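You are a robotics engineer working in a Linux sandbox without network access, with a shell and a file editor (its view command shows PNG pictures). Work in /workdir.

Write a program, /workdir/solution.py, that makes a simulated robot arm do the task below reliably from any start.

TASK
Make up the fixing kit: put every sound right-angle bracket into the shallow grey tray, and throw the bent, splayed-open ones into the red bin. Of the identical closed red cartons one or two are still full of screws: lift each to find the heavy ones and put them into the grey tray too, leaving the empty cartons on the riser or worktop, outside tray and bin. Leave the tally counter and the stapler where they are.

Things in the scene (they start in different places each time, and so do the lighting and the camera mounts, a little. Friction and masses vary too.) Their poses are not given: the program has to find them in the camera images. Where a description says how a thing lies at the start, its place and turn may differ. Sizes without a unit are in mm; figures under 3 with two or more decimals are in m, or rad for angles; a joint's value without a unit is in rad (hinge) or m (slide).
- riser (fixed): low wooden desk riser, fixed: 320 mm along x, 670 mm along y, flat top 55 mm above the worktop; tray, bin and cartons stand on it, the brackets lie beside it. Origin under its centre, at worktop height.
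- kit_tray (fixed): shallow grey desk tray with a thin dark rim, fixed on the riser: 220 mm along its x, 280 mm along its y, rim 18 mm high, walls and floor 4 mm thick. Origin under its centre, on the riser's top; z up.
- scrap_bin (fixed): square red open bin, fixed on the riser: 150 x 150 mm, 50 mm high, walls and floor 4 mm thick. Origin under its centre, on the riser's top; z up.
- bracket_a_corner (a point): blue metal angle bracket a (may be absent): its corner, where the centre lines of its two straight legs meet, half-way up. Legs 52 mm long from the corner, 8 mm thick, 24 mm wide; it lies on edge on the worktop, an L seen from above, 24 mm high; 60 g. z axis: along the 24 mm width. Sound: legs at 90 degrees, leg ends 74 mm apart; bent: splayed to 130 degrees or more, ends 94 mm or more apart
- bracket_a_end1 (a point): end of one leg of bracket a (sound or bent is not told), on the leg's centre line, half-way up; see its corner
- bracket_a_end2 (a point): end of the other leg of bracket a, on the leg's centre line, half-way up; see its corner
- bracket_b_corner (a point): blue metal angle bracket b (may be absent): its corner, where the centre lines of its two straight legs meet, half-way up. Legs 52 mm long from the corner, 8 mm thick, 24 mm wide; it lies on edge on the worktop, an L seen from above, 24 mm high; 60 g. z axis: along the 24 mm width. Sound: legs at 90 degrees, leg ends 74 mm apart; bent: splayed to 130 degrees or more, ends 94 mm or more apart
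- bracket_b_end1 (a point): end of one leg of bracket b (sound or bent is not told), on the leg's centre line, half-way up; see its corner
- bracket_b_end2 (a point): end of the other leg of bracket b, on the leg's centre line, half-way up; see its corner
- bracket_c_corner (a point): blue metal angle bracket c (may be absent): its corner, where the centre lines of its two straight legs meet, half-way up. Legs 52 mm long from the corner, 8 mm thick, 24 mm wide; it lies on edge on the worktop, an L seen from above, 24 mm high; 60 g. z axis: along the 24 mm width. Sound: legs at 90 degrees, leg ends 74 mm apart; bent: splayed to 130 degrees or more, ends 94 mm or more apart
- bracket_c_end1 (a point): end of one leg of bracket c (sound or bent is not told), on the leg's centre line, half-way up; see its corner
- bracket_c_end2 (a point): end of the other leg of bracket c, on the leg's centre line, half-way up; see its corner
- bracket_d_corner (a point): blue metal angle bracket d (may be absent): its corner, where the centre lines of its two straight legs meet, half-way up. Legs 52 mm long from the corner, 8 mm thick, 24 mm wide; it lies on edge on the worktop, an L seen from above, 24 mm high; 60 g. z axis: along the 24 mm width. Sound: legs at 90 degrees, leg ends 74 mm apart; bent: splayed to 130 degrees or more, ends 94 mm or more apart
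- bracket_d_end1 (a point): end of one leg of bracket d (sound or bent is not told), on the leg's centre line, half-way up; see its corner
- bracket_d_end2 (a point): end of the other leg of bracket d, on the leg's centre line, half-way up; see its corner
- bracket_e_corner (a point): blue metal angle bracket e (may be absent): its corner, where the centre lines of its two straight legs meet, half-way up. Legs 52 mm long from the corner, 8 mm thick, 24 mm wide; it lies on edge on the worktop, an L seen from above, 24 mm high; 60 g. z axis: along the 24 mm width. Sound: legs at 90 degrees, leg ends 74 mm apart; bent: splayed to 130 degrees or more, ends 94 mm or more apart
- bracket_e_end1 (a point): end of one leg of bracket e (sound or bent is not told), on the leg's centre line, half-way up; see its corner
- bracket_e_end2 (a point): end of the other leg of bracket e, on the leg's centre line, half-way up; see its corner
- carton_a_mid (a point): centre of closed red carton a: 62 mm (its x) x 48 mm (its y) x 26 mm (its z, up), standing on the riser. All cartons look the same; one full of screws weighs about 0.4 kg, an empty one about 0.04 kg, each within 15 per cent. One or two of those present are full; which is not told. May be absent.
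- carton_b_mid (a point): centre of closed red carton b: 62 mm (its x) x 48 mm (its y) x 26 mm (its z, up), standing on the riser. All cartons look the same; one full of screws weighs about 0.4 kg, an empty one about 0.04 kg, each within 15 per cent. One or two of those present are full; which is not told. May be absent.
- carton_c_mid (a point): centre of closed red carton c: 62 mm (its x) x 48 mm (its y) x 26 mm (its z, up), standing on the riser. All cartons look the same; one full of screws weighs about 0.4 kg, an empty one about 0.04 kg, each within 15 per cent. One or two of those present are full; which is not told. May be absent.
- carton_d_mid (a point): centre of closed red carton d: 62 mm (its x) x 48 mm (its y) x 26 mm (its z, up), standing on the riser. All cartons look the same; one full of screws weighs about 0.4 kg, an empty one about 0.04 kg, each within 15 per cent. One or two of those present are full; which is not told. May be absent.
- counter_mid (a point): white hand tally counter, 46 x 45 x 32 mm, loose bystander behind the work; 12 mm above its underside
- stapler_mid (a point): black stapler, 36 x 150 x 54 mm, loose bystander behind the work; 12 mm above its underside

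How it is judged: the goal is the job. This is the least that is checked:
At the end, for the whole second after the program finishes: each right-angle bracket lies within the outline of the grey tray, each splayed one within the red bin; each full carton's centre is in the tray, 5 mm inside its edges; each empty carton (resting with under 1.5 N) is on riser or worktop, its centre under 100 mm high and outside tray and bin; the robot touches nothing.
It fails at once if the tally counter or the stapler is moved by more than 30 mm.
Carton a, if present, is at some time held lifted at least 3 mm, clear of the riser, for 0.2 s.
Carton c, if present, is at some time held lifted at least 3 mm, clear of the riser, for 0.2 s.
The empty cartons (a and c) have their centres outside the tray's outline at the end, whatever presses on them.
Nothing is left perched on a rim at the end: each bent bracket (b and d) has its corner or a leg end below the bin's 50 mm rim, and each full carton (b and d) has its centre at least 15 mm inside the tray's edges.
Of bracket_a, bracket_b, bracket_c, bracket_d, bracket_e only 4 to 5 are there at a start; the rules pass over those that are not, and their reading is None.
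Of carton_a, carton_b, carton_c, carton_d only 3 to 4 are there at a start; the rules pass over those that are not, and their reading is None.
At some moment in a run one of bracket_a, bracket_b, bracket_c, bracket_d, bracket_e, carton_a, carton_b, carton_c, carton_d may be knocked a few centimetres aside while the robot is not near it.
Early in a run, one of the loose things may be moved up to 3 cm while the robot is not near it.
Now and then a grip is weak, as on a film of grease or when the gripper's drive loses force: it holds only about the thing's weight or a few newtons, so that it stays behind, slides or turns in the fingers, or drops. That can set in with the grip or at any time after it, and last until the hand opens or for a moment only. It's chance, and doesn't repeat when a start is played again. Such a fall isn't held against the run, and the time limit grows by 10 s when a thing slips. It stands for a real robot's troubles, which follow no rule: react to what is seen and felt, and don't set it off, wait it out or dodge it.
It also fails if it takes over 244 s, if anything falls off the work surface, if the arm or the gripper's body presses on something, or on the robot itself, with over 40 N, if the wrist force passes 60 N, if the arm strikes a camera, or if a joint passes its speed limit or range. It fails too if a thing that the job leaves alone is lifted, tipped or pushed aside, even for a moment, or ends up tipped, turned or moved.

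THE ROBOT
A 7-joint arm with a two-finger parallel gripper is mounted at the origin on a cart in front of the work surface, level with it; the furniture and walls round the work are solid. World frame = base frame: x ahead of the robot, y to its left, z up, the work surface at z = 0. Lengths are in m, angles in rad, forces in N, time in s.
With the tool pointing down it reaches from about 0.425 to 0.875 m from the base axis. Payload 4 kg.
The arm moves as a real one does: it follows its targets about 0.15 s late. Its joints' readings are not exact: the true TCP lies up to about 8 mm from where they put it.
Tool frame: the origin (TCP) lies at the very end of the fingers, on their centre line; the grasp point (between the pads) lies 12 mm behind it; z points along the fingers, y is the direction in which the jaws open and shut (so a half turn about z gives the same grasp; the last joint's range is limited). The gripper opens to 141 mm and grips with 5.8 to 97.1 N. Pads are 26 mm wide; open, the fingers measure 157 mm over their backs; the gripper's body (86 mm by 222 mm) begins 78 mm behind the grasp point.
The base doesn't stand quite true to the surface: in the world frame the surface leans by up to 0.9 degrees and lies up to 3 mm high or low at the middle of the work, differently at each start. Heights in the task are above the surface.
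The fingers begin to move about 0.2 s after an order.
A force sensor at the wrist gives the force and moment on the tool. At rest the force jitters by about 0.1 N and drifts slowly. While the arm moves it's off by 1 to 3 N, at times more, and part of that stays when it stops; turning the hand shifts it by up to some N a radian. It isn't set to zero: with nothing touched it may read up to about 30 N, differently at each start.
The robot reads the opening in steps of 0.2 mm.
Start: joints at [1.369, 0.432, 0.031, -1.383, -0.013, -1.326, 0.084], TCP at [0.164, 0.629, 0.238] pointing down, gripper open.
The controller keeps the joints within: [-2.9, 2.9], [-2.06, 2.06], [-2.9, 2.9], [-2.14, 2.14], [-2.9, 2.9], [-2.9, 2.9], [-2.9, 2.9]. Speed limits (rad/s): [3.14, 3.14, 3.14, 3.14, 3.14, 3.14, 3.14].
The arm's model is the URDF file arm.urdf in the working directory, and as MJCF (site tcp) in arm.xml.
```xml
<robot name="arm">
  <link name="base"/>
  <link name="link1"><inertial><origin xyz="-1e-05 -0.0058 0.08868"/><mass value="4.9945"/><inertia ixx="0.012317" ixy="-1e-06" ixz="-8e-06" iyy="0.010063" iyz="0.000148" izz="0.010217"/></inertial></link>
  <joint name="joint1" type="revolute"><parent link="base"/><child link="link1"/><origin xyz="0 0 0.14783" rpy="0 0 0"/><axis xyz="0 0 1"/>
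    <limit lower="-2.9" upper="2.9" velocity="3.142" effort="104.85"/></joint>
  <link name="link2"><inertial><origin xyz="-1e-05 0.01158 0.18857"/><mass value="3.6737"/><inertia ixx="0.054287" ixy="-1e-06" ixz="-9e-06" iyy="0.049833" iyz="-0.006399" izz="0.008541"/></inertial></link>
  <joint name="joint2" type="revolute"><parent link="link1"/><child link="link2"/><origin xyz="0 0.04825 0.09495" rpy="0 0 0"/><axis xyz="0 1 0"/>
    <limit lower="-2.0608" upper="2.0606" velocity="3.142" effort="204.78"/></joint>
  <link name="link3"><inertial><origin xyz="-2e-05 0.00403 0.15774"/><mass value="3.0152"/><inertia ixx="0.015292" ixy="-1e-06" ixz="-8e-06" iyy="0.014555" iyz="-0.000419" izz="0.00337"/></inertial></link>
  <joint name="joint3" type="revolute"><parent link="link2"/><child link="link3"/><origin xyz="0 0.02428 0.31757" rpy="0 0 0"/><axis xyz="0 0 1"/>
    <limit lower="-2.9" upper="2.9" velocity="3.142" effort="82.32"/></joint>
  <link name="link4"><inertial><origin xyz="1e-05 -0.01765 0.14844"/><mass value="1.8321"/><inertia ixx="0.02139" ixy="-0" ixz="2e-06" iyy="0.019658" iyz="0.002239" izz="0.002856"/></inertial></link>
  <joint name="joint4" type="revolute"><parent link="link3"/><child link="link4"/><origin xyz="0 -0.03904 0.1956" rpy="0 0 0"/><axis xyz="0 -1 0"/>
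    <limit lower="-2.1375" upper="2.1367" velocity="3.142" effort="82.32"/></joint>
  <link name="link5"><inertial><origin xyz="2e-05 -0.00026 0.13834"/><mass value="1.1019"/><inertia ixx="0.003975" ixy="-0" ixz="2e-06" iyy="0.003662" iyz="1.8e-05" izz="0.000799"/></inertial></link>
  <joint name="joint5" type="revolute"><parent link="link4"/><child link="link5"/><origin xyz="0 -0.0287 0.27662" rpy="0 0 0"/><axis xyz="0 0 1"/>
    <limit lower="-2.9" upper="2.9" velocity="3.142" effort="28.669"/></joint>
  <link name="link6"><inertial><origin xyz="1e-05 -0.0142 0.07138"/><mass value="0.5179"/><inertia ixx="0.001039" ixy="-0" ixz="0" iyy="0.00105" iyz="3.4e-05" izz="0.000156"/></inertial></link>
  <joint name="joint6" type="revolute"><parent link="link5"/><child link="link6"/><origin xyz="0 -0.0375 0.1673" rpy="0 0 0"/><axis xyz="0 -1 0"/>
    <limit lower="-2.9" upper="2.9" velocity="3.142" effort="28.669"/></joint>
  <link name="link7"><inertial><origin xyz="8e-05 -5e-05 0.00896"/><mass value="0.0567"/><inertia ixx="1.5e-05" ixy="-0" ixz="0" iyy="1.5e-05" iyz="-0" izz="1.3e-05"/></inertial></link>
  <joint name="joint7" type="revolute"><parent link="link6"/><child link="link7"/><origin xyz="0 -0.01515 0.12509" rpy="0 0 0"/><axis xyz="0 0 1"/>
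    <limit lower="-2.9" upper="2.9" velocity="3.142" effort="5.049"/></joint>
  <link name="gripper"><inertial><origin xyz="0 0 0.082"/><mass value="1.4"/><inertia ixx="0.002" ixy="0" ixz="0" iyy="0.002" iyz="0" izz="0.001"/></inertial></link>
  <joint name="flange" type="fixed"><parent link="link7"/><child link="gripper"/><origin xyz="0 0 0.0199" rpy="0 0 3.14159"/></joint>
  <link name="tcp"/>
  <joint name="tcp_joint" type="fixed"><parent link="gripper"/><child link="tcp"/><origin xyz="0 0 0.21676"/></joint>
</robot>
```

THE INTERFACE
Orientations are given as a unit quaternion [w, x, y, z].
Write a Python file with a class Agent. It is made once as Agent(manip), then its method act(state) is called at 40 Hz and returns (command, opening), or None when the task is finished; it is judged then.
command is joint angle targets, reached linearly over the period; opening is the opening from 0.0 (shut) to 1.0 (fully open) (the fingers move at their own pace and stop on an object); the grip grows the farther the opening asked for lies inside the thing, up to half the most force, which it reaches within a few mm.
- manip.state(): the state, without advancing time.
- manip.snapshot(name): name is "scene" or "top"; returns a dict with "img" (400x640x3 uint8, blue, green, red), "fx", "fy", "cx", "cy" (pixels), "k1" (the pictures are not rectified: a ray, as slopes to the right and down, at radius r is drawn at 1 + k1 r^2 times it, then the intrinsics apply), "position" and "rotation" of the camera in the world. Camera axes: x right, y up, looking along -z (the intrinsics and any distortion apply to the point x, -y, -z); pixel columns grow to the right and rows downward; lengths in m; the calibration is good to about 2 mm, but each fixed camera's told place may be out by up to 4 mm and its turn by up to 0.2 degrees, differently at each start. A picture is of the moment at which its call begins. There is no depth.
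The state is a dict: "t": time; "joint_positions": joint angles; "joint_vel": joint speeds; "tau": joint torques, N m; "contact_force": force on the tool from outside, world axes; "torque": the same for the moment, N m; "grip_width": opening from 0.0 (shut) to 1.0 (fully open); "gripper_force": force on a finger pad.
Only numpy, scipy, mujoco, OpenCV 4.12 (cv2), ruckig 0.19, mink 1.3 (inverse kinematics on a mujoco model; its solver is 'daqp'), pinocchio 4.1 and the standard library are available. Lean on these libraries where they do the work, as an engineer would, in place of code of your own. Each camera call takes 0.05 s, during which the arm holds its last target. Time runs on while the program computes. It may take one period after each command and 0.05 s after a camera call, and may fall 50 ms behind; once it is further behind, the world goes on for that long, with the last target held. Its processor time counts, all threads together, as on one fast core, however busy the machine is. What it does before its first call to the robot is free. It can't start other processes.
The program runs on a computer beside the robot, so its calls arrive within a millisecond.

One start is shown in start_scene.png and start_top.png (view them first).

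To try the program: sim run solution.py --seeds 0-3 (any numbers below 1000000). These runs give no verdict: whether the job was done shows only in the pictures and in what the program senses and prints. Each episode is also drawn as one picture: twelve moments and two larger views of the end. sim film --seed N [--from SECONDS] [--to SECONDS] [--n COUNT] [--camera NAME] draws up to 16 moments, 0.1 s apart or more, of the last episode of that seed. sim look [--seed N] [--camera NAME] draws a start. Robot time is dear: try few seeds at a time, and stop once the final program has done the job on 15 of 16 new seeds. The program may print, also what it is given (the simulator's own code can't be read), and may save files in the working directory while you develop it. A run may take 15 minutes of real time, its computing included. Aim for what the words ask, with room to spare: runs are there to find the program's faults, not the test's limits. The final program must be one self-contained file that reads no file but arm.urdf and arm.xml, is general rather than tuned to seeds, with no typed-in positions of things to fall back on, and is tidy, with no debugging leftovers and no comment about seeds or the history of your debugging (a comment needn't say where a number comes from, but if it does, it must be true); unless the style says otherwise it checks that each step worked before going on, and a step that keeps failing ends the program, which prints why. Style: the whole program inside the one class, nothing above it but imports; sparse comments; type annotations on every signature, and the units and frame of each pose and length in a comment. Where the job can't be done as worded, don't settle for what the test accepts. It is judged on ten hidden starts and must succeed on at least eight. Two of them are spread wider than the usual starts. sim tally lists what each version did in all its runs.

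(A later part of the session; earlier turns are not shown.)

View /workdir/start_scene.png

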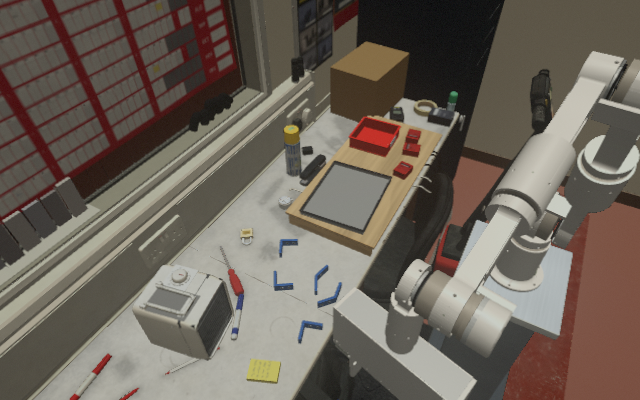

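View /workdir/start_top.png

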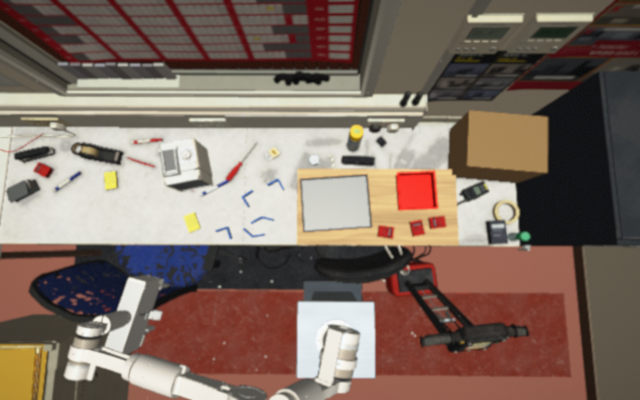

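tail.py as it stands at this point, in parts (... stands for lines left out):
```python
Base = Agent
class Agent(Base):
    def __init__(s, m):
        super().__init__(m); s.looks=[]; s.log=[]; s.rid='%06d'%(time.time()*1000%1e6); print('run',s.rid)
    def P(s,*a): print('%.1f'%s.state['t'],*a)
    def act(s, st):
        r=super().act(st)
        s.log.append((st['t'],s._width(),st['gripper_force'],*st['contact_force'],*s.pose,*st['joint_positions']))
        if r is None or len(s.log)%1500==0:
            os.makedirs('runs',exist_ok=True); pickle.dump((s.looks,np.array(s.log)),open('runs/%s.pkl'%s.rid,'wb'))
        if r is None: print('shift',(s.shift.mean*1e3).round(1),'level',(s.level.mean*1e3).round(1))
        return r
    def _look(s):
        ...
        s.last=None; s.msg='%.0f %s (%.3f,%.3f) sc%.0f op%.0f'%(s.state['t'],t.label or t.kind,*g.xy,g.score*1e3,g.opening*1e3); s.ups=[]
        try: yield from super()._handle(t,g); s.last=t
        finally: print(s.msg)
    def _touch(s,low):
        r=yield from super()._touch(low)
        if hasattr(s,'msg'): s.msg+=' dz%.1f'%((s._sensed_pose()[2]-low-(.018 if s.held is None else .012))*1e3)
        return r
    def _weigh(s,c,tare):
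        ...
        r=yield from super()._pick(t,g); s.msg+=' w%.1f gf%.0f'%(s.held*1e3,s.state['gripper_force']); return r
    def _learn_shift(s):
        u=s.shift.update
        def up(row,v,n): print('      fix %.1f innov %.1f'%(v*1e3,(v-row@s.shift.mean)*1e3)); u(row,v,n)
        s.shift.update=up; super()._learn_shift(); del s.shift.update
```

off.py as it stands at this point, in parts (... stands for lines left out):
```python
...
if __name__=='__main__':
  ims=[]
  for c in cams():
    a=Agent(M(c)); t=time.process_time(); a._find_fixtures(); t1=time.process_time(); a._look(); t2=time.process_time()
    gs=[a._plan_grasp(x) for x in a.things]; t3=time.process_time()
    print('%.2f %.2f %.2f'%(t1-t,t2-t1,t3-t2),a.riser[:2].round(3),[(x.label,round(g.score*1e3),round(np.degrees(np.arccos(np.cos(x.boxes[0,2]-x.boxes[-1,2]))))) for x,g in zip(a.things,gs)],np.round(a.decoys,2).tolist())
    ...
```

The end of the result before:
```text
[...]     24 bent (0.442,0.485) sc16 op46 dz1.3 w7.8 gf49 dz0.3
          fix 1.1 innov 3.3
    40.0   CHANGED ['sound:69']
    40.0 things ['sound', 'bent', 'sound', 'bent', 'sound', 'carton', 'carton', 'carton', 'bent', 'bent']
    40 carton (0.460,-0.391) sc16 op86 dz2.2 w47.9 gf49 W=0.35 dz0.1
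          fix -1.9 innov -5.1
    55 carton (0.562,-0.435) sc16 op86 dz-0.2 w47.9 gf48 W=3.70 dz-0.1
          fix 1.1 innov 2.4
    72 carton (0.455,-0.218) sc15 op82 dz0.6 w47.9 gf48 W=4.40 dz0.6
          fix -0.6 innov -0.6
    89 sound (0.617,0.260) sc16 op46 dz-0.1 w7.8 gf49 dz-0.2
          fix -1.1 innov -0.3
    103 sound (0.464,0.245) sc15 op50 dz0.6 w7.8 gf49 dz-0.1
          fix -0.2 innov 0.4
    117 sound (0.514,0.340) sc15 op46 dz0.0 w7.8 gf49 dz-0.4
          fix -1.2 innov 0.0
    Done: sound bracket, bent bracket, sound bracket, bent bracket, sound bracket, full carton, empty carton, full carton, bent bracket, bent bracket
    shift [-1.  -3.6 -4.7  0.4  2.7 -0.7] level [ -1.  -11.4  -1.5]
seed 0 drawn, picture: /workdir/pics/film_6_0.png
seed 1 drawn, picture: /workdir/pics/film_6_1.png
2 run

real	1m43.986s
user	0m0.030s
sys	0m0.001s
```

View /workdir/pics/film_6_1.png

```bash
cd /workdir; cat > show.py <<'E'
import sys,pickle
from off import *
def panel(look,y0=-.52,y1=.6):
    t,c,th=look; a=Agent.__new__(Agent); a.camera=c
    g=a._grid(np.array([.36,y0]),(400,int((y1-y0)*1000)),.001); im=a._view(c['img'],g,.075); k=int((.185-y0)*1000); im[:,k:]=a._view(c['img'],g,.02)[:,k:]
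    for kind,l,bs,top,seen in th:
        for b in bs: cv2.polylines(im,[np.int32((a._corners(b+(0,0,0,.004,.004))-(.36,y0))[:,::-1]*1000)],True,(0,0,0) if not seen else (255,0,255) if top else {'sound':(0,200,0),'bent':(0,255,255),'full':(0,200,0),'empty':(255,255,255)}.get(l,(255,255,0)),1)
    im=np.ascontiguousarray(im[::-1,::-1]); cv2.putText(im,'%.0f'%t,(5,20),0,.7,(0,0,0),2); return im
if __name__=='__main__':
    ims=[]
    for arg in sys.argv[1:]:
        r,idx=arg.split(':'); L,_=pickle.load(open('runs/%s.pkl'%r,'rb'))
        for i in idx.split(','): ims.append(panel(L[int(i)])); cv2.putText(ims[-1],r,(5,45),0,.7,(0,0,0),2)
    if len(ims)%2: ims.append(ims[-1]*0)
    cv2.imwrite('m.png',cv2.resize(np.vstack([np.hstack(ims[i:i+2]) for i in range(0,len(ims),2)]),None,fx=.85,fy=.85,interpolation=cv2.INTER_AREA))
E
python3 show.py 709183:2,4,-1 709181:2,3,-1
python3 - <<'E'
import pickle,numpy as np
for r in('709183','709181'):
    _,g=pickle.load(open('/workdir/runs/%s.pkl'%r,'rb')); F=g[:,3:6]-g[0,3:6]; n=np.linalg.norm(F,axis=1)
    i=[k for k in range(20,len(n)-20) if n[k]>12 and n[k]==n[k-20:k+20].max()]
    for k in i: print(round(g[k,0],1),F[k].round(0),g[k,1].round(3),g[k,6:9].round(3))
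    v=np.abs(np.diff(g[:,10:],axis=0))/np.diff(g[:,0])[:,None]; print(v.max(0).round(2), g[:,10:].min(0).round(2),g[:,10:].max(0).round(2))
k=i[0]; np.set_printoptions(precision=4,suppress=True,linewidth=150); print(np.c_[g[k-12:k+25,[0,1,2,8]],F[k-12:k+25]])
E
```

View /workdir/m.png

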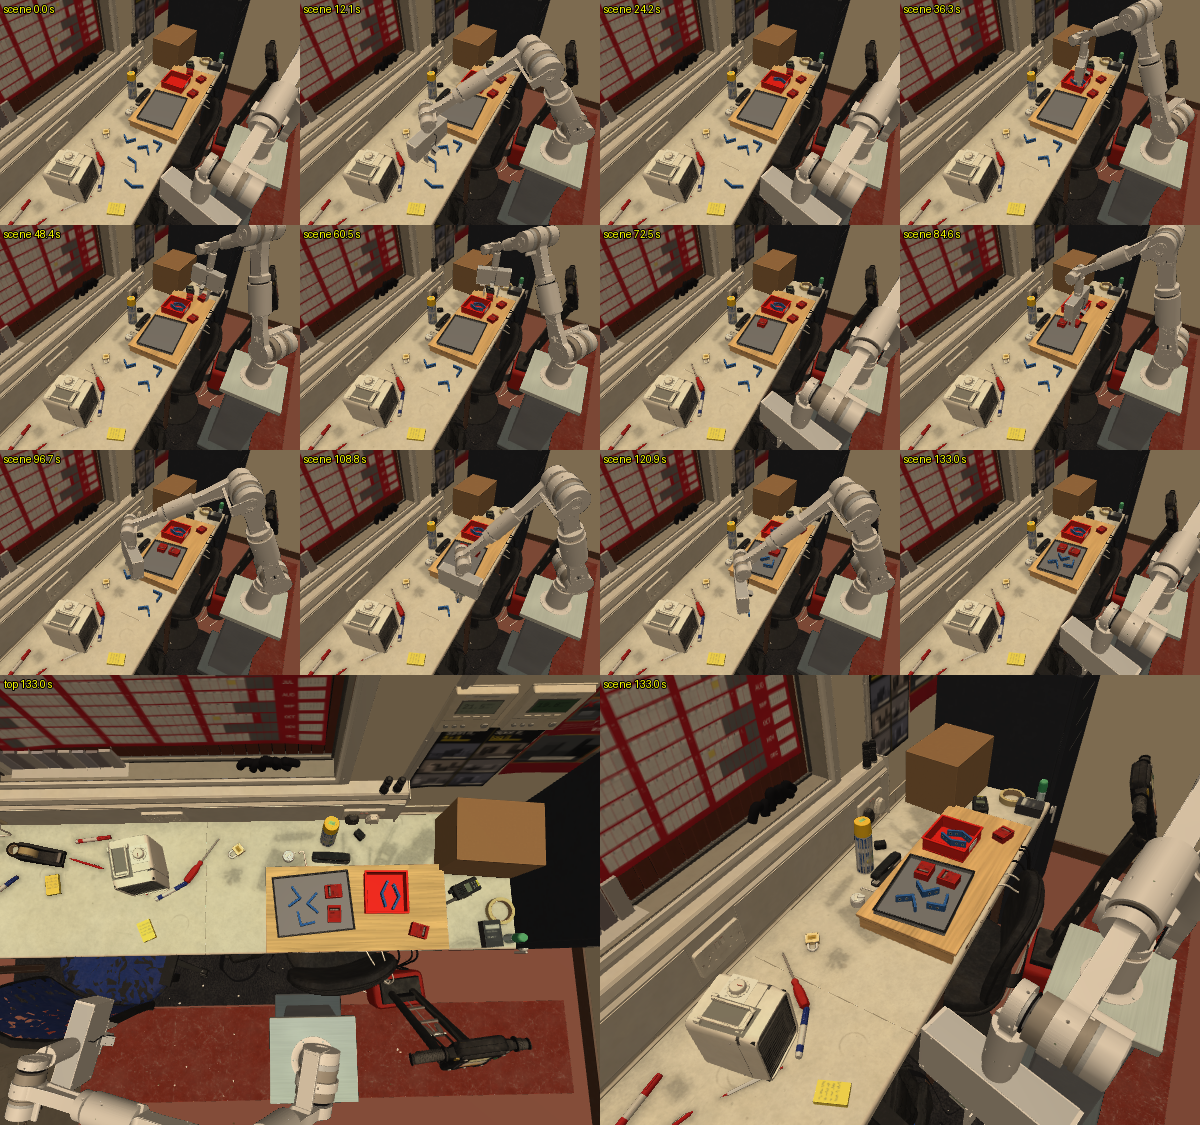

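```text
4.7 [-5. -0. 25.] 0.03 [0.55  0.001 0.06 ]
12.4 [-6. -0. 28.] 0.046 [0.436 0.288 0.003]
20.2 [ 2. -4. 15.] 0.009 [ 0.652 -0.296  0.058]
29.6 [-4. -0. 30.] 0.086 [ 0.458 -0.223  0.054]
32.9 [ 7. -9. -8.] 0.048 [ 0.493 -0.15   0.127]
36.0 [-6. -2. 20.] 0.048 [ 0.577 -0.072  0.059]
45.7 [-1.  2. 22.] 0.1 [ 0.464 -0.365  0.053]
52.8 [-6.  1. 29.] 0.062 [ 0.486 -0.05   0.06 ]
62.3 [-1. -0. 17.] 0.1 [ 0.508 -0.441  0.052]
66.9 [-2.  0. 17.] 0.062 [ 0.508 -0.441  0.052]
75.6 [-2.  0. 20.] 0.046 [0.504 0.364 0.004]
81.5 [-6.  1. 20.] 0.008 [0.598 0.006 0.06 ]
89.8 [-1.  1. 17.] 0.046 [0.64  0.283 0.003]
90.3 [-9.  8. 14.] 0.037 [0.64  0.283 0.006]
95.3 [-3. -0. 28.] 0.008 [0.509 0.061 0.06 ]
103.0 [-1.  1. 18.] 0.046 [0.415 0.512 0.005]
110.2 [-10.  -0.  16.] 0.021 [0.613 0.084 0.061]
[1.46 0.37 0.19 0.63 0.2  0.65 2.33] [-0.65  0.18 -0.01 -2.01 -0.01 -1.32 -2.12] [ 1.39  0.73  0.03 -1.26  0.   -0.71  1.6 ]
4.9 [-6.  0. 24.] 0.03 [ 0.563 -0.005  0.058]
12.9 [-6.  0. 16.] 0.046 [ 0.559  0.374 -0.001]
20.1 [-4.  2. 17.] 0.008 [ 0.62  -0.304  0.057]
28.8 [-6. -3. 21.] 0.046 [ 0.441  0.486 -0.   ]
36.3 [-6.  2. 19.] 0.008 [ 0.571 -0.262  0.058]
46.2 [-4.  6. 20.] 0.086 [ 0.457 -0.392  0.056]
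50.7 [-4.  6. 22.] 0.048 [ 0.457 -0.392  0.056]
61.1 [-4.  4. 16.] 0.086 [ 0.564 -0.434  0.055]
68.3 [-6.  3. 17.] 0.048 [ 0.605 -0.079  0.058]
78.5 [-4.  4. 26.] 0.082 [ 0.456 -0.218  0.056]
85.6 [-5.  2. 18.] 0.048 [ 0.524 -0.08   0.059]
94.2 [-5. -1. 18.] 0.046 [ 0.615  0.261 -0.002]
94.8 [-9.  8. 14.] 0.031 [0.615 0.261 0.001]
99.5 [-5. -0. 22.] 0.008 [ 0.539 -0.008  0.058]
107.9 [-4. -0. 25.] 0.05 [0.463 0.245 0.   ]
108.4 [-19.   5.  20.] 0.031 [0.463 0.245 0.003]
113.5 [-5.  1. 26.] 0.008 [0.515 0.048 0.059]
121.6 [-5. -2. 22.] 0.046 [ 0.512  0.34  -0.001]
127.0 [-5.  1. 19.] 0.008 [0.611 0.064 0.057]
[1.51 0.55 0.19 0.88 0.23 0.65 1.61] [-0.63  0.21 -0.01 -1.97 -0.01 -1.33 -0.97] [ 1.4   0.69  0.03 -1.27  0.01 -0.71  1.49]
[[ 4.5667  0.03    0.      0.0603 -1.278   0.0915  0.192 ]
 [ 4.5917  0.03    0.      0.0594 -1.5652 -0.225   0.2619]
 [ 4.6167  0.03    0.      0.0585 -1.4135  0.0438  0.2773]
 [ 4.6417  0.03    0.      0.0577 -1.1573 -0.145   0.2833]
 [ 4.6667  0.03    0.      0.0568 -1.4176 -0.4191 -0.1828]
 [ 4.6917  0.03    0.      0.0559 -1.3149 -0.5232 -0.3138]
 [ 4.7167  0.03    0.      0.055  -1.429  -0.1204  0.0339]
 [ 4.7417  0.03    0.      0.0542 -1.0953  0.0324  0.0969]
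 [ 4.7667  0.03    0.      0.0533 -1.4482  0.1375  0.0668]
 [ 4.7917  0.03    0.      0.0524 -1.9672 -0.0221  0.3757]
 [ 4.8167  0.03   12.1297  0.0576 -4.0527  2.0256 19.0513]
 [ 4.8417  0.03   10.4551  0.0576 -4.2109  1.443  18.3037]
 [ 4.8667  0.03   12.8011  0.0576 -6.1559  0.4481 24.0842]
 [ 4.8917  0.03    9.9362  0.0576 -5.6715 -0.3176 19.4189]
 [ 4.9167  0.03   10.3281  0.0576 -5.8725 -0.4652 20.1217]
 [ 4.9417  0.03    9.4756  0.0576 -5.525   0.1857 18.9802]
 [ 4.9667  0.03    9.6785  0.0576 -6.057   0.1415 19.2568]
 [ 4.9917  0.03    9.4398  0.0577 -6.0117 -0.1781 19.0474]
 [ 5.0167  0.03    9.3945  0.0578 -5.9327  0.0646 18.9781]
 [ 5.0417  0.03    9.4487  0.0583 -6.0067  0.1437 19.2591]
 [ 5.0667  0.03    9.2882  0.0592 -5.8714 -0.199  18.9061]
 [ 5.0917  0.03    9.1175  0.0608 -5.5474  0.0348 18.6671]
 [ 5.1167  0.03    8.8714  0.063  -4.8696 -0.034  18.1381]
 [ 5.1417  0.03    8.6438  0.066  -4.1124 -0.1537 17.6255]
 [ 5.1667  0.03    7.2     0.0698 -2.8279 -0.2503 14.3392]
 [ 5.1917  0.03    3.6335  0.0743 -1.2379 -0.5181  7.8433]
 [ 5.2167  0.03    0.9915  0.0795 -1.3011  0.1874  1.6965]
 [ 5.2417  0.03    0.      0.0855  1.2715  0.6418 -3.1949]
 [ 5.2667  0.03    0.      0.0922 -1.1025  0.4296 -3.2218]
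 [ 5.2917  0.03    0.      0.0994 -2.2162 -0.5654 -2.7362]
 [ 5.3167  0.03    0.      0.107  -2.4729 -0.168  -1.6536]
 [ 5.3417  0.03    0.      0.1148 -3.1302 -0.7193 -2.35  ]
 [ 5.3667  0.03    0.      0.1226 -2.3146 -0.394  -1.9809]
 [ 5.3917  0.03    0.      0.1304 -2.6609 -0.3032 -2.8621]
 [ 5.4167  0.03    0.      0.138  -1.6749 -0.3344 -2.6248]
 [ 5.4417  0.03    0.      0.1452 -1.0206  0.1334 -1.5863]
 [ 5.4667  0.03    0.      0.1519 -1.9634 -0.0213 -0.7585]]
```

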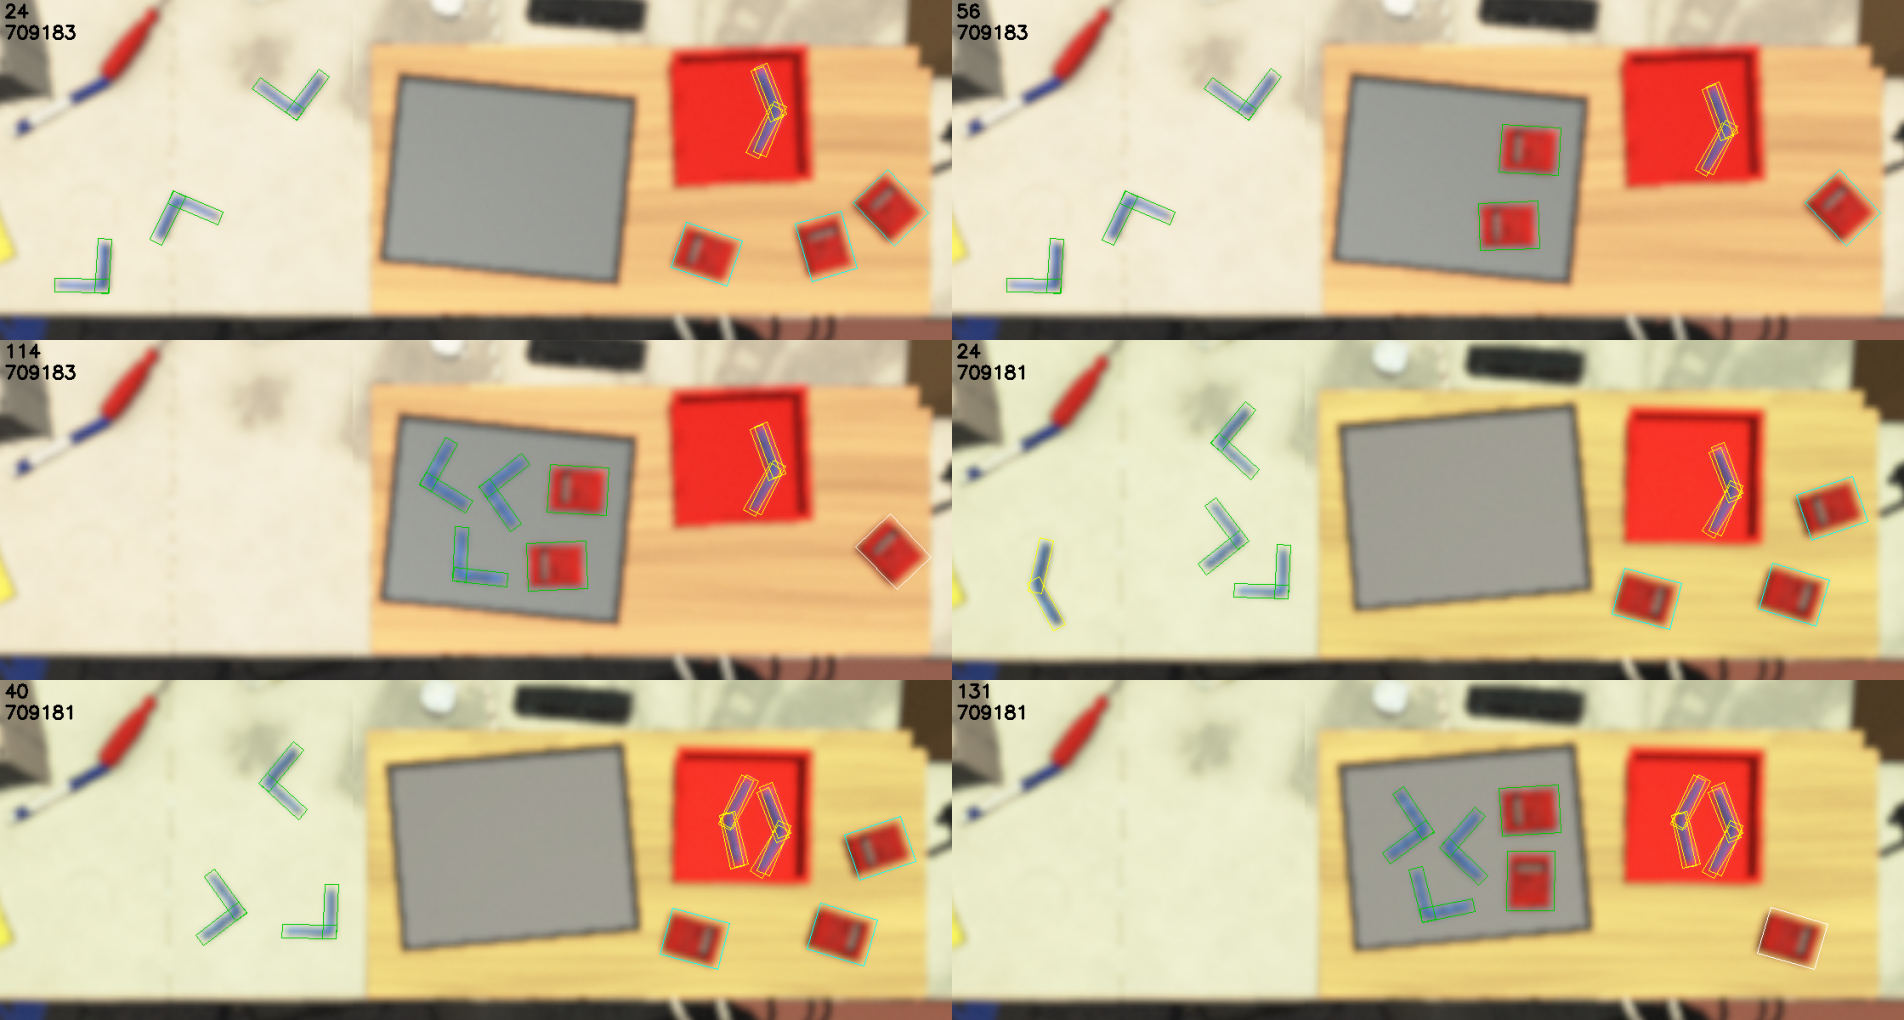

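```bash
cd /workdir; python3 - <<'E'
s=open('solution.py').read()
def rep(a,b):
    global s
    assert s.count(a)==1,(s.count(a),a)
    s=s.replace(a,b)
def between(a,b,new):
    global s
    i=s.index(a); j=s.index(b,i); s=s[:i]+new+s[j:]
rep("MAX_FAILURES = 5","MAX_ATTEMPTS = 6")
rep('''        failed_grasps: list = field(default_factory=list)
''','''        attempts: list = field(default_factory=list)  # grasps tried
        trouble: str = "it doesn't stay where it is put"
        in_the_way: bool = False
''')
rep("for old in thing.failed_grasps","for old in thing.attempts")
rep('''        self.held: Optional[float] = None  # m, width of what is in the hand
''','''        self.load: Optional[Agent.Thing] = None
        self.load_width = 0.0  # m
        self.load_hang = 0.0  # m, of its underside below the TCP
''')
between("    def _sort(","    def _container(",'''    def _sort(self) -> Steps:
        quiet_looks = 0
        while quiet_looks < 2:
            yield from self._wait(0.25)
            self._look()
            todo = [t for t in self.things if t.seen and not self._is_placed(t)]
            quiet_looks = 0 if todo else quiet_looks + 1
            if not todo:
                continue
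            if self.state["t"] > self.TIME_LIMIT + self.SLIP_ALLOWANCE * self.slips - 10:
                raise self.Stop(f"out of time with {len(todo)} things left")
            thing, grasp = self._choose(todo)
            if len(thing.attempts) >= self.MAX_ATTEMPTS:
                raise self.Stop(f"a {thing.kind} keeps failing: {thing.trouble}")
            thing.attempts.append(grasp)
            try:
                yield from self._handle(thing, grasp)
            except self.Miss as miss:
                thing.trouble = str(miss)
                thing.forget_weight()
                print(f"{self.state['t']:.0f} s, {thing.kind}: {miss}")
            yield from self._withdraw()

    def _is_placed(self, thing: Thing) -> bool:
        if thing.label is None or thing.in_the_way:
            return False
        if thing.label == "empty":
            return all(self._depth(thing.centre, box) < -0.015 for box in (self.tray, self.bin))
        return self._depth(self._cover(thing.boxes), self._container(thing)).min() > 0.001

''')
rep('''            return self.boxes[:, :2].mean(axis=0)
''','''            return self.boxes[:, :2].mean(axis=0)

        def forget_weight(self) -> None:
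            if self.kind == "carton":
                self.label, self.weights = None, []
''')
rep("                thing.label, thing.weights = None, []\n","                thing.forget_weight()\n")
rep('''        if kind == "carton" and len(moved) > 1:''','''        if len(moved) > 1:''')
between("    def _probe_tray(","    # ---- Planning",'''    def _probe_tray(self) -> Steps:
        floor = self.RISER_TOP + self.WALL  # m
        self.opening = 0.03
        yaw = self._untwisted(self.tray, self.tray[2] + np.pi / 2)
        yield from self._approach(self._pose_at(self.tray[:2], floor + 0.025, yaw))
        touched = yield from self._touch(floor - 0.025, 0.003)
        if touched is None:
            raise self.Stop("the tray's floor isn't where it was seen")
        self.level.update(self._basis(self.tray[:2]), touched - floor, 0.001)
        yield from self._withdraw()

    def _handle(self, thing: Thing, grasp: Grasp) -> Steps:
        grasp.yaw = self._untwisted(grasp.xy, grasp.yaw)
        tare = yield from self._pick(thing, grasp)
        if thing.kind == "carton":
            yield from self._weigh(thing, tare)
        xy, floor = grasp.xy, thing.floor
        if thing.label is not None and not self._is_placed(thing):
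            xy, yaw = self._plan_place(thing, grasp)
            floor = self._floor_at(xy)
            yield from self._carry(thing, grasp, xy, yaw)
        thing.in_the_way = False
        yield from self._set_down(thing, xy, floor)

    def _pick(self, thing: Thing, grasp: Grasp) -> Steps:
        """Grips and lifts the thing; returns the empty hand's vertical force reading (N)."""
        self.opening = grasp.opening
        fingers = self._place(self._fingers(grasp.opening), grasp.xy, grasp.yaw)
        hover = self._highest(self.heights, self._cover(fingers, grow=0.025)) + 0.018  # m
        yield from self._approach(self._pose_at(grasp.xy, hover, grasp.yaw))
        tare = yield from self._mean_force(0.35 if thing.kind == "carton" else 0.05)

        floor = self._pose_at(grasp.xy, thing.floor, grasp.yaw)[2]  # m, z of the pose
        touched = yield from self._touch(floor - 0.018, 0.003)
        if touched is not None:
            if touched - floor > thing.height - 0.007:
                raise self.Miss("a finger landed on top of something")
            self.level.update(self._basis(grasp.xy), touched - thing.floor, 0.0015)

        yield from self._set_opening(0.0)
        width = self._width()
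        if min(abs(width - w) for w in self.GRIP_WIDTHS[thing.kind]) > 0.003:
            yield from self._set_opening(grasp.opening)
            raise self.Miss(f"the fingers shut to {width * 1000:.0f} mm")
        self.load, self.load_width, self.load_hang = thing, width, max(self.pose[2] - floor, 0.003)
        yield from self._follow(self._at_height(self.pose[2] + self.LIFT), 0.1, 0.3)
        return tare

    def _weigh(self, carton: Thing, tare: float) -> Steps:  # N
        yield from self._wait(0.45)
        carton.weights.append(tare - (yield from self._mean_force(0.4)))
        weight = np.median(carton.weights)
        if self.EMPTY_BELOW < weight < self.FULL_ABOVE and len(carton.weights) < 3:
            carton.label = None
        else:
            carton.label = "full" if weight > (self.EMPTY_BELOW + self.FULL_ABOVE) / 2 else "empty"

    def _carry(self, thing: Thing, grasp: Grasp, xy: np.ndarray, yaw: float) -> Steps:
        """Takes the thing to a seen [x, y] (m) and jaw yaw (rad), as low as is clear."""
        route = self._plan_route(thing, np.r_[grasp.xy, grasp.yaw], np.r_[xy, yaw])
        reach = np.linalg.norm(self._cover(thing.boxes) - grasp.xy, axis=1).max() + 0.01  # m
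        swept = route[:, None, :2] + self._cover(np.array([[0.0, 0.0, 0.0, reach, reach]]))
        height = self._highest(self._without(thing), swept) + self.load_hang + 0.02  # m
        poses = np.array([self._pose_at(p[:2], height, p[2]) for p in route])
        if poses[0, 2] > self.pose[2]:
            yield from self._follow(self._at_height(poses[0, 2]), 0.15, 0.8)
        poses[:, 2] += np.linspace(self.pose[2] - poses[0, 2], 0.0, len(poses))
        yield from self._follow(poses, 0.35, 0.8)
        yield from self._wait(0.2)

    def _set_down(self, thing: Thing, xy: np.ndarray, floor: float) -> Steps:
        """Lowers the thing at a seen [x, y] (m) until it meets that floor (m) and lets go."""
        expected = self._pose_at(xy, floor + self.load_hang, 0.0)[2]  # m, z of the pose
        touched = yield from self._touch(expected - 0.018, 0.0005)
        if touched is None:
            raise self.Miss("nothing was felt on setting it down")
        pose = self._sensed_pose()
        yield from self._let_go()
        if touched > expected + 0.012:
            raise self.Miss("it touched down too early")
        self.released = (thing, pose)

    def _let_go(self) -> Steps:
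        self._part_with_load()
        yield from self._set_opening(self.load_width + 2 * self.RELEASE_GAP)

    def _part_with_load(self) -> None:
        xy = self._sensed_pose()[:2]
        self.load.boxes[:, :2] += xy - self._shift_at(xy) - self.load.centre
        self.load = None

    def _withdraw(self) -> Steps:
        if self.load is not None:
            try:
                yield from self._touch(-0.015, 0.0005)
                yield from self._let_go()
            except self.Miss as miss:
                print(miss)
        if self.pose[2] < self.TRAVEL_HEIGHT:
            yield from self._follow(self._at_height(self.TRAVEL_HEIGHT), 0.3, 1.0, np.inf)
        yield from self._swing(self.park, np.inf)

''')
rep('''        best = int(np.argmax(merits))
        return todo[best], grasps[best]
''','''        best = int(np.argmax(merits))
        if grasps[best].score < 0.002:
            for other in self.things:
                near = np.linalg.norm(other.centre - todo[best].centre) < 0.09
                if other.label == "empty" and other.seen and near and len(other.attempts) < 2:
                    grasp = self._plan_grasp(other)
                    if grasp.score > 0.004:
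                        other.in_the_way = True
                        return other, grasp
        return todo[best], grasps[best]
''')
rep("slides = (0.0, -0.006, 0.006)","slides = (0.0, -0.006, 0.006, -0.012, 0.012)")
rep("self._fingers(self.held + 2 * self.RELEASE_GAP))])","fingers)])")
rep("        shape = np.vstack([load,","        fingers = self._fingers(self.load_width + 2 * self.RELEASE_GAP)\n        shape = np.vstack([load,")
rep('''            if container is self.riser:
                extent = np.linalg.norm(spots - grasp.xy, axis=1)
            score = (np.minimum(np.minimum(gap, body_gap), ample) - 0.06 * extent
                     - 0.01 * np.abs(spots[:, 0] - container[0]) * (container is self.bin)
                     + 0.004 * np.abs(spots[:, 0] - container[0]) * (container is self.tray)
                     - 0.0004 * abs(yaw - grasp.yaw))
''','''            if container is self.riser:
                extent = np.linalg.norm(spots - grasp.xy, axis=1)
            score = (np.minimum(np.minimum(gap, body_gap), ample) - 0.06 * extent
                     + spread * np.abs(spots[:, 0] - container[0]) - 0.0004 * abs(yaw - grasp.yaw))
''')
rep('''        ample = 0.014 if container is self.bin else 0.024  # m
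''','''        ample = 0.016 if container is self.bin else 0.024 if container is self.tray else 0.035  # m
        spread = 0.004 if container is self.tray else -0.01
''')
rep('''    def _room(self''','''    def _highest(self, heights: np.ndarray, points: np.ndarray) -> float:
        """The greatest height (m) at points [x, y], tall clutter counting as the bin's rim."""
        below = self._sample(heights, points)
        return np.where(below < self.TALL - 0.001, below, self.BIN_TOP).max()

    def _room(self''')
s=s.replace("heights < self.TALL)","heights < self.TALL - 0.001)")
between("    def _aim_height(","    def _wait(",'''    def _at_height(self, z: float) -> np.ndarray:
        """A path of one pose, straight above or below the present one; z in m."""
        return np.array([[*self.pose[:2], z, self.pose[3]]])

    def _tick(self) -> Steps:
        yield
        if self.load is not None and self._width() < 0.4 * self.load_width:
            self.slips += 1
            self._part_with_load()
            raise self.Miss("it slipped from the fingers")

''')
rep('''        gaps = np.linalg.norm(np.diff(path, axis=0) * (1, 1, 1, 0.25), axis=1)
''','''        # A radian of the last joint counts as 0.45 m, which bounds its speed.
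        scaled = np.c_[path[:, :3], 0.45 * self._twist(path.T, path[:, 3])]
        gaps = np.linalg.norm(np.diff(scaled, axis=0), axis=1)
''')
rep('''        """Follows a path, and backs off if the wrist force changes by over limit (N)."""
        rest, trail = self.state["contact_force"], [self.pose]
''','''        """Follows a path (m/s, m/s^2); backs off at a wrist force over limit (N)."""
        trail = [self.pose]
''')
rep('''self.state["contact_force"] - rest) > limit''','''self.state["contact_force"] - self.free_force) > limit''')
rep('''    def _look(self) -> None:
        self._snap()
''','''    def _look(self) -> None:
        self.free_force = self.state["contact_force"]  # N, with nothing touched
        self._snap()
''')
between("    def _move_up(","    def _swing(","")
s=s[:s.index("    def _touch(")]+'''    def _touch(self, lowest: float, back_off: float) -> Steps:
        """Descends no farther than z = lowest; returns z at contact, or None. All in m."""
        rest = yield from self._mean_force(0.15)
        goal = self._at_height(lowest)
        while True:
            for pose in np.vstack([self._timed(goal, 0.024, 0.4), goal.repeat(8, axis=0)]):
                self._aim(pose)
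                yield from self._tick()
                if self.state["contact_force"][2] - rest > self.TOUCH_FORCE:
                    break
            else:
                return None
            touched = self._sensed_pose()[2]
            self._aim(self._at_height(touched + back_off)[0])
            # The arm lags, so a true contact lasts a moment longer; sensor noise doesn't.
            if (yield from self._mean_force(0.125)) - rest > 0.7 * self.TOUCH_FORCE:
                yield from self._wait(0.3)
                return touched
'''
between("        def rest(boxes","        things = []\n        for p in params",'''        def rest(boxes: np.ndarray, swell: float = 0.0) -> np.ndarray:  # m
            model = self._render(boxes + (0, 0, 0, swell, swell), grid, lean) * weight
            return patch - model * np.clip((model * patch).sum() / (model**2 + 1e-9).sum(), 0.6, 2.0)

        def upright_misfit(params: np.ndarray) -> np.ndarray:
            # How thick a thing looks depends on its background: the last term allows for that.
            return rest(self._shape(kind, params[:-1]), 0.003 * np.tanh(params[-1])).ravel() / norm

        def bar_misfit(box: np.ndarray) -> np.ndarray:
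            return rest(box[None]).ravel() / norm

        options = {"x_scale": "jac", "max_nfev": 15, "ftol": 1e-3}
        area = (patch > 0.5).sum() / (self.templates[kind][0][1] > 0.5).sum()  # in things
        error, count, params = np.inf, 1, np.zeros(0)
        for trial in self._proposals(kind, grid, patch):
            for number in range(1, 1 + int(np.clip(area + 0.6, 1, self.COUNTS[kind][1]))):
                if number > 1:
                    unexplained = rest(self._shape(kind, trial))
                    trial = np.r_[trial, self._proposals(kind, grid, unexplained)[0]]
                fit = least_squares(upright_misfit, np.r_[trial, 0.0], **options)
                trial = fit.x[:-1]
                better = 2 * fit.cost + 0.025 * number < error + 0.025 * count
                if better and not self._overlap(kind, trial.reshape(number, -1), grid):
                    error, count, params = 2 * fit.cost, number, trial
                if error < self.GOOD_FIT[kind]:
                    break
            if error < self.GOOD_FIT[kind]:
                break

        if error > 0.04 and area < 3:
            centre, size, degrees = cv2.minAreaRect(np.float32(grid[patch > 0.5 * patch.max()]))
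            yaw = np.radians(degrees) + (np.pi / 2 if size[1] > size[0] else 0.0)
            bounds = ([-np.inf] * 3 + [0.015, 0.003], [np.inf] * 3 + [0.055, 0.018])
            bar = least_squares(bar_misfit, [*centre, yaw, 0.03, 0.012], bounds=bounds, **options)
            if 2 * bar.cost < 0.7 * error or error > 0.25:
                return [self.Thing(kind, bar.x[None], floor, self.TOPPLED_HEIGHT, True, None)]
''')
rep("upright(p), floor","self._shape(kind, p), floor")
rep('''    def _render(self''','''    def _overlap(self, kind: str, params: np.ndarray, grid: np.ndarray) -> bool:
        """Whether the things with these rows of parameters largely cover each other."""
        images = np.array([
            self._render(self._shape(kind, p), grid, np.zeros(2)).ravel() for p in params])
        images /= np.linalg.norm(images, axis=1, keepdims=True) + 1e-9
        return np.triu(images @ images.T, 1).max() > 0.45

    def _render(self''')
open('solution.py','w').write(s)
t=open('tail.py').read()
t=t.replace('''    def _touch(s,low):
        r=yield from super()._touch(low)
        if hasattr(s,'msg'): s.msg+=' dz%.1f'%((s._sensed_pose()[2]-low-(.018 if s.held is None else .012))*1e3)''','''    def _touch(s,low,b):
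        r=yield from super()._touch(low,b)
        if hasattr(s,'msg'): s.msg+=' dz%.1f'%((r-low-.018)*1e3) if r is not None else ' NOTOUCH\'''').replace('s.held*','s.load_width*')
t=t.replace("def up(row,v,n): print('      fix %.1f innov %.1f'%(v*1e3,(v-row@s.shift.mean)*1e3)); u(row,v,n)","def up(row,v,n): s.inn.append(round(float(v-row@s.shift.mean)*1e3,1)); u(row,v,n)").replace("s.looks=[];","s.looks=[]; s.inn=[];").replace("print('shift',","print('innov',s.inn,'shift',")
open('tail.py','w').write(t)
E
sed -i 's/a=Agent(M(c)); t=/a=Agent(M(c)); a.state={"contact_force":0}; t=/' off.py
OMP_NUM_THREADS=1 python3 off.py | cut -c1-15,30-
cat > replay.py <<'E'
import sys,pickle
from off import *
for r in sys.argv[1:]:
    L,_=pickle.load(open('runs/%s.pkl'%r,'rb')); m=M(L[0][1]); a=Agent(m); a.state={'contact_force':0}; a._find_fixtures(); o=[]
    for t,c,_ in L:
        m.c=c; a._snap(); t0=time.process_time(); f=a._detect('bracket')+a._detect('carton')
        o.append(''.join(sorted('T' if x.toppled else (x.label or 'c')[0] for x in f))+'(%.1f)'%(time.process_time()-t0))
    print(r,*o)
E
OMP_NUM_THREADS=1 python3 replay.py 709183 709181
```

```bash
cd /workdir; cat > synth.py <<'E'
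# offline: crowded and touching layouts painted into a real picture
import sys,pickle
from off import *
L,_=pickle.load(open('runs/709181.pkl','rb')); c0=L[0][1]; m=M(c0); a=Agent(m); a.state={'contact_force':0}; a._find_fixtures(); a._look()
mask=np.zeros((400,640),'u1')
for t in a.things:
    for b in t.boxes: cv2.fillConvexPoly(mask,np.int32(a._pixels(a._corners(b+(0,0,0,.014,.014)),t.floor+.015)+.5),1)
bg=cv2.inpaint(c0['img'],mask,3,cv2.INPAINT_TELEA)
def paint(items):
    S=4; col=np.zeros((400*S,640*S,3),'f4'); al=np.zeros((400*S,640*S),'f4')
    P=lambda b,z:(a._pixels(a._corners(b),z)+.5)*S-.5
    for top in (0,1):
      for kind,bs,fl,h in items:
        C=np.array((160,105,55) if kind=='bracket' else (38,40,190),float)
        for b in bs:
            pts=P(b,fl+h) if top else np.vstack([P(b,fl),P(b,fl+h)])
            H=cv2.convexHull(np.int32(pts*16)); cv2.fillConvexPoly(col,H,((C*(1 if top else .6))**2.2).tolist(),shift=4); cv2.fillConvexPoly(al,H,1,shift=4)
            if top and kind=='carton' and h<.03:
                l=np.r_[b[:2]+.012*a._unit(b[2]),b[2],.005,.015]; cv2.fillConvexPoly(col,np.int32(P(l,fl+h)*16),(120**2.2,)*3,shift=4)
    d=lambda x:cv2.GaussianBlur(cv2.resize(x,(640,400),interpolation=cv2.INTER_AREA),None,.8)
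    return np.uint8(np.clip((bg.astype('f4')**2.2*(1-d(al))[...,None].clip(0)+d(col))**(1/2.2)+rng.normal(0,.8,bg.shape),0,255))
rng=np.random.default_rng(int(sys.argv[1])); bad=0; ims=[]; from show import panel
def hit(bs,others): return any(a._depth(a._cover(bs,step=.002),o).max()>0 for o in others)
for trial in range(30):
    items=[]; 
    for kind,n,c,others in (('bracket',4,np.array([.52,.32]),[]),('carton',4,np.array([.49,-.36]),[a.bin,a.tray])):
        k=0
        while k<n:
            th=rng.uniform(0,6.3); turn=[th] if kind=='carton' else [th,th+np.radians([90,90,132,140][k])]
            u=a._unit(rng.uniform(0,6.3)); last=None
            for d in np.arange(.16,0,-.002):
                bs=a._shape(kind,np.r_[c+u*d,turn])
                if hit(bs,others): break
                last=bs
            if last is None or (kind=='carton' and a._depth(last[0,:2],a.riser)<.025): continue
            others=others+list(last); items.append((kind,last,0 if kind=='bracket' else .055,a.HEIGHT[kind])); k+=1
    m.c=dict(c0,img=paint(items)); a.things=[]; t0=time.process_time(); a._look(); dt=time.process_time()-t0
    errs=[]
    for i,(kind,bs,_,_) in enumerate(items):
        cand=[t for t in a.things if t.kind==kind and not t.toppled and (kind=='carton' or t.label==['sound','sound','bent','bent'][i])]
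        errs.append(min([max(np.linalg.norm(a._corners(b)[:,None]-np.vstack([a._corners(x) for x in t.boxes]),axis=2).min(1).max() for b in bs) for t in cand]+[.099]))
    ok=max(errs)<.007 and len(a.things)==8
    if not ok:
        bad+=1; ims.append(panel((trial,m.c,[(t.kind,t.label,t.boxes,t.toppled,t.seen) for t in a.things])))
    print(trial,'ok ' if ok else 'BAD',np.round(np.array(errs)*1e3).astype(int),len(a.things),'%.1fs'%dt,[round(a._plan_grasp(t).score*1e3) for t in a.things])
print('bad',bad)
ims=(ims+[ims[0]*0]*8)[:8]; cv2.imwrite('m.png',cv2.resize(np.vstack([np.hstack(ims[i:i+2]) for i in range(0,8,2)]),None,fx=.85,fy=.85))
E
OMP_NUM_THREADS=1 python3 synth.py 0
```

```text
0.14 0.46 0.17 ] [('sound', 16, 92), ('bent', 16, 130), ('sound', 15, 91), ('bent', 16, 138), ('sound', 15, 90), (None, 16, 0), (None, 16, 0), (None, 15, 0)] [[0.65, 0.5]]
0.13 0.42 0.15 ] [('sound', 16, 92), ('bent', 16, 132), ('sound', 15, 91), ('sound', 16, 93), (None, 16, 0), (None, 16, 0), (None, 16, 0)] [[0.65, 0.49]]
0.13 0.43 0.15 ] [('sound', 16, 92), ('sound', 15, 92), ('sound', 16, 93), ('bent', 16, 132), (None, 15, 0), (None, 15, 0), (None, 16, 0)] [[0.65, 0.49]]
0.14 0.42 0.17 ] [('sound', 15, 91), ('sound', 16, 94), ('bent', 16, 138), ('sound', 16, 93), (None, 16, 0), (None, 16, 0), (None, 15, 0), (None, 16, 0)] [[0.65, 0.49]]
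0.13 0.47 0.15 ] [('sound', 15, 91), ('sound', 16, 95), ('bent', 16, 130), ('sound', 16, 94), (None, 16, 0), (None, 16, 0), (None, 16, 0)] [[0.65, 0.5]]
0.14 0.49 0.19 ] [('bent', 16, 131), ('bent', 9, 140), ('sound', 16, 92), ('sound', 16, 92), ('sound', 10, 93), (None, 14, 0), (None, 16, 0), (None, 16, 0), (None, 16, 0)] [[0.65, 0.5]]
0.14 0.48 0.15 ] [('bent', 16, 132), ('bent', 16, 138), ('sound', 10, 93), ('sound', 15, 91), (None, 15, 0), (None, 16, 0), (None, 16, 0)] [[0.65, 0.5]]
0.14 0.53 0.20 ] [('bent', 16, 132), ('bent', 16, 142), ('sound', 15, 90), ('sound', 16, 95), ('sound', 15, 92), (None, 16, 0), (None, 14, 0), (None, 16, 0), (None, 16, 0)] [[0.65, 0.5]]
0.14 0.43 0.15 ] [('sound', 16, 91), ('sound', 16, 92), ('bent', 16, 139), ('sound', 15, 91), (None, 16, 0), (None, 16, 0), (None, 16, 0)] [[0.65, 0.5]]
0.13 0.42 0.15 ] [('bent', 16, 138), ('sound', 16, 93), ('bent', 16, 132), ('sound', 16, 93), (None, 14, 0), (None, 16, 0), (None, 16, 0)] [[0.65, 0.5]]
0.15 0.46 0.15 ] [('sound', 16, 93), ('bent', 16, 132), ('bent', 16, 140), ('sound', 14, 92), (None, 15, 0), (None, 16, 0), (None, 16, 0)] [[0.65, 0.5]]
0.14 0.42 0.17 ] [('sound', 10, 89), ('bent', 16, 137), ('sound', 16, 92), ('bent', 16, 130), (None, 15, 0), (None, 10, 0), (None, 16, 0), (None, 16, 0)] [[0.65, 0.5]]
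0.14 0.43 0.15 ] [('bent', 16, 130), ('sound', 16, 92), ('sound', 16, 92), ('sound', 15, 92), (None, 16, 0), (None, 16, 0), (None, 16, 0)] [[0.65, 0.5]]
0.16 0.45 0.15 ] [('sound', 16, 93), ('sound', 16, 92), ('bent', 16, 131), ('sound', 16, 93), (None, 16, 0), (None, 16, 0), (None, 16, 0)] [[0.64, 0.49]]
0.13 0.54 0.17 ] [('bent', 16, 139), ('bent', 16, 131), ('sound', 16, 94), ('sound', 15, 91), (None, 14, 0), (None, 16, 0), (None, 15, 0), (None, 15, 0)] [[0.65, 0.5]]
709183 Tbcccsss(0.4) Tbcccsss(0.4) Tbcccsss(0.4) Tbcccsss(0.4) Tbcccsss(0.4) Tbcccsss(0.4) Tbcccsss(0.4) Tbcccsss(0.4) Tbcccsss(0.4) Tbcccsss(0.4)
709181 Tbbcccsss(0.4) Tbbcccsss(0.4) Tbbcccsss(0.4) Tbbcccsss(0.4) Tbbcccsss(0.4) Tbbcccsss(0.4) Tbbcccsss(0.4) Tbbcccsss(0.4) Tbbcccsss(0.4) Tbbcccsss(0.4) Tbbcccsss(0.4)
```

```text
0 BAD [ 2  1  1  1 99 99 99 99] 4 1.8s [-1, 15, 2, 15]
1 ok  [1 1 1 1 5 1 5 3] 8 3.4s [16, 8, 7, 13, 3, 1, 1, 14]
2 ok  [1 2 1 1 1 3 2 2] 8 1.3s [16, 3, 16, 16, 9, 14, 1, -1]
3 BAD [ 2 44 34  3 29  4  3 25] 8 7.8s [5, -2, 6, 12, 1, 16, 3, -1]
4 ok  [2 2 1 2 3 2 2 2] 8 2.4s [2, 8, 16, 16, 9, 16, 11, 2]
5 BAD [ 2  1  1  1  4 19  4  1] 8 2.1s [0, 15, 16, 5, 6, -2, 14, -16]
6 ok  [1 1 1 1 5 2 3 3] 8 4.0s [2, 16, 16, 15, -7, -1, 3, -7]
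7 ok  [2 1 1 1 2 5 2 4] 8 3.6s [4, 16, -3, 16, -3, 14, 7, 2]
8 ok  [1 2 2 1 2 3 2 3] 8 1.5s [-3, 16, 15, 16, 1, 7, 7, 11]
9 BAD [20  2  1  1 99 99 99 99] 5 1.9s [1, 16, 16, 15, -1]
10 BAD [ 2  1  1  2 15  3  5  2] 8 3.4s [0, 8, -1, 11, -1, 6, 16, 0]
11 ok  [1 2 1 0 1 4 2 3] 8 3.9s [-2, 11, 16, 7, -3, 9, 14, 7]
12 BAD [ 1  1  1  1 99  2 99 99] 5 0.8s [6, 16, 7, 15, 7]
13 BAD [2 1 1 1 7 3 2 3] 8 1.4s [-2, 6, 13, 0, -2, 12, 11, 13]
14 BAD [ 2  1  1  1 99 99 99 99] 4 0.7s [2, 15, 16, 1]
15 ok  [3 2 1 0 4 2 3 2] 8 2.3s [-3, 16, 2, 11, -1, 12, 13, -1]
16 BAD [ 2  1  1  1 22 26  2  2] 8 3.5s [9, 13, 11, 16, 3, 15, 9, 3]
17 ok  [2 1 2 2 2 4 5 2] 8 1.5s [2, 5, 4, 16, 2, -2, 9, -2]
18 BAD [47 46  2  2 27 19  6  6] 8 2.0s [3, 16, 12, 5, -22, 14, 3, -14]
19 BAD [71  1 53  3 37 19 25 30] 8 3.7s [8, 5, 15, 13, 8, -4, 10, -2]
20 BAD [ 2  2  1  0 99 99 99 99] 4 0.7s [-3, 13, 16, -2]
21 BAD [ 2  1  1  1 99 99 99 99] 4 0.8s [2, 2, 6, 15]
22 ok  [1 1 1 2 3 3 2 2] 8 2.1s [8, 13, 9, 16, 5, -1, 14, 10]
23 BAD [ 1  2  1  1  1  6 19  2] 8 3.4s [6, 14, 16, 11, -9, 11, 0, -4]
24 BAD [ 1  2  1  1  3  4  2 22] 8 4.6s [0, 16, 16, 15, -10, 12, -1, -5]
25 BAD [51  2  1 99  2  7  3  3] 8 4.1s [5, 2, 7, 3, -7, 5, 14, 4]
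26 BAD [46 46  1  1 99 99 99 99] 4 1.4s [15, 13, 16, 12]
27 BAD [ 2  1  1 74  6  3  4  2] 8 3.9s [8, 9, 16, 10, -1, 11, 2, 4]
28 BAD [51 48  2  2  4  3  2  3] 8 6.7s [15, 16, 2, 6, -3, 16, 12, 5]
29 ok  [1 2 1 0 4 2 3 3] 8 2.3s [5, 0, 16, -3, -5, 16, 12, 10]
bad 19
```

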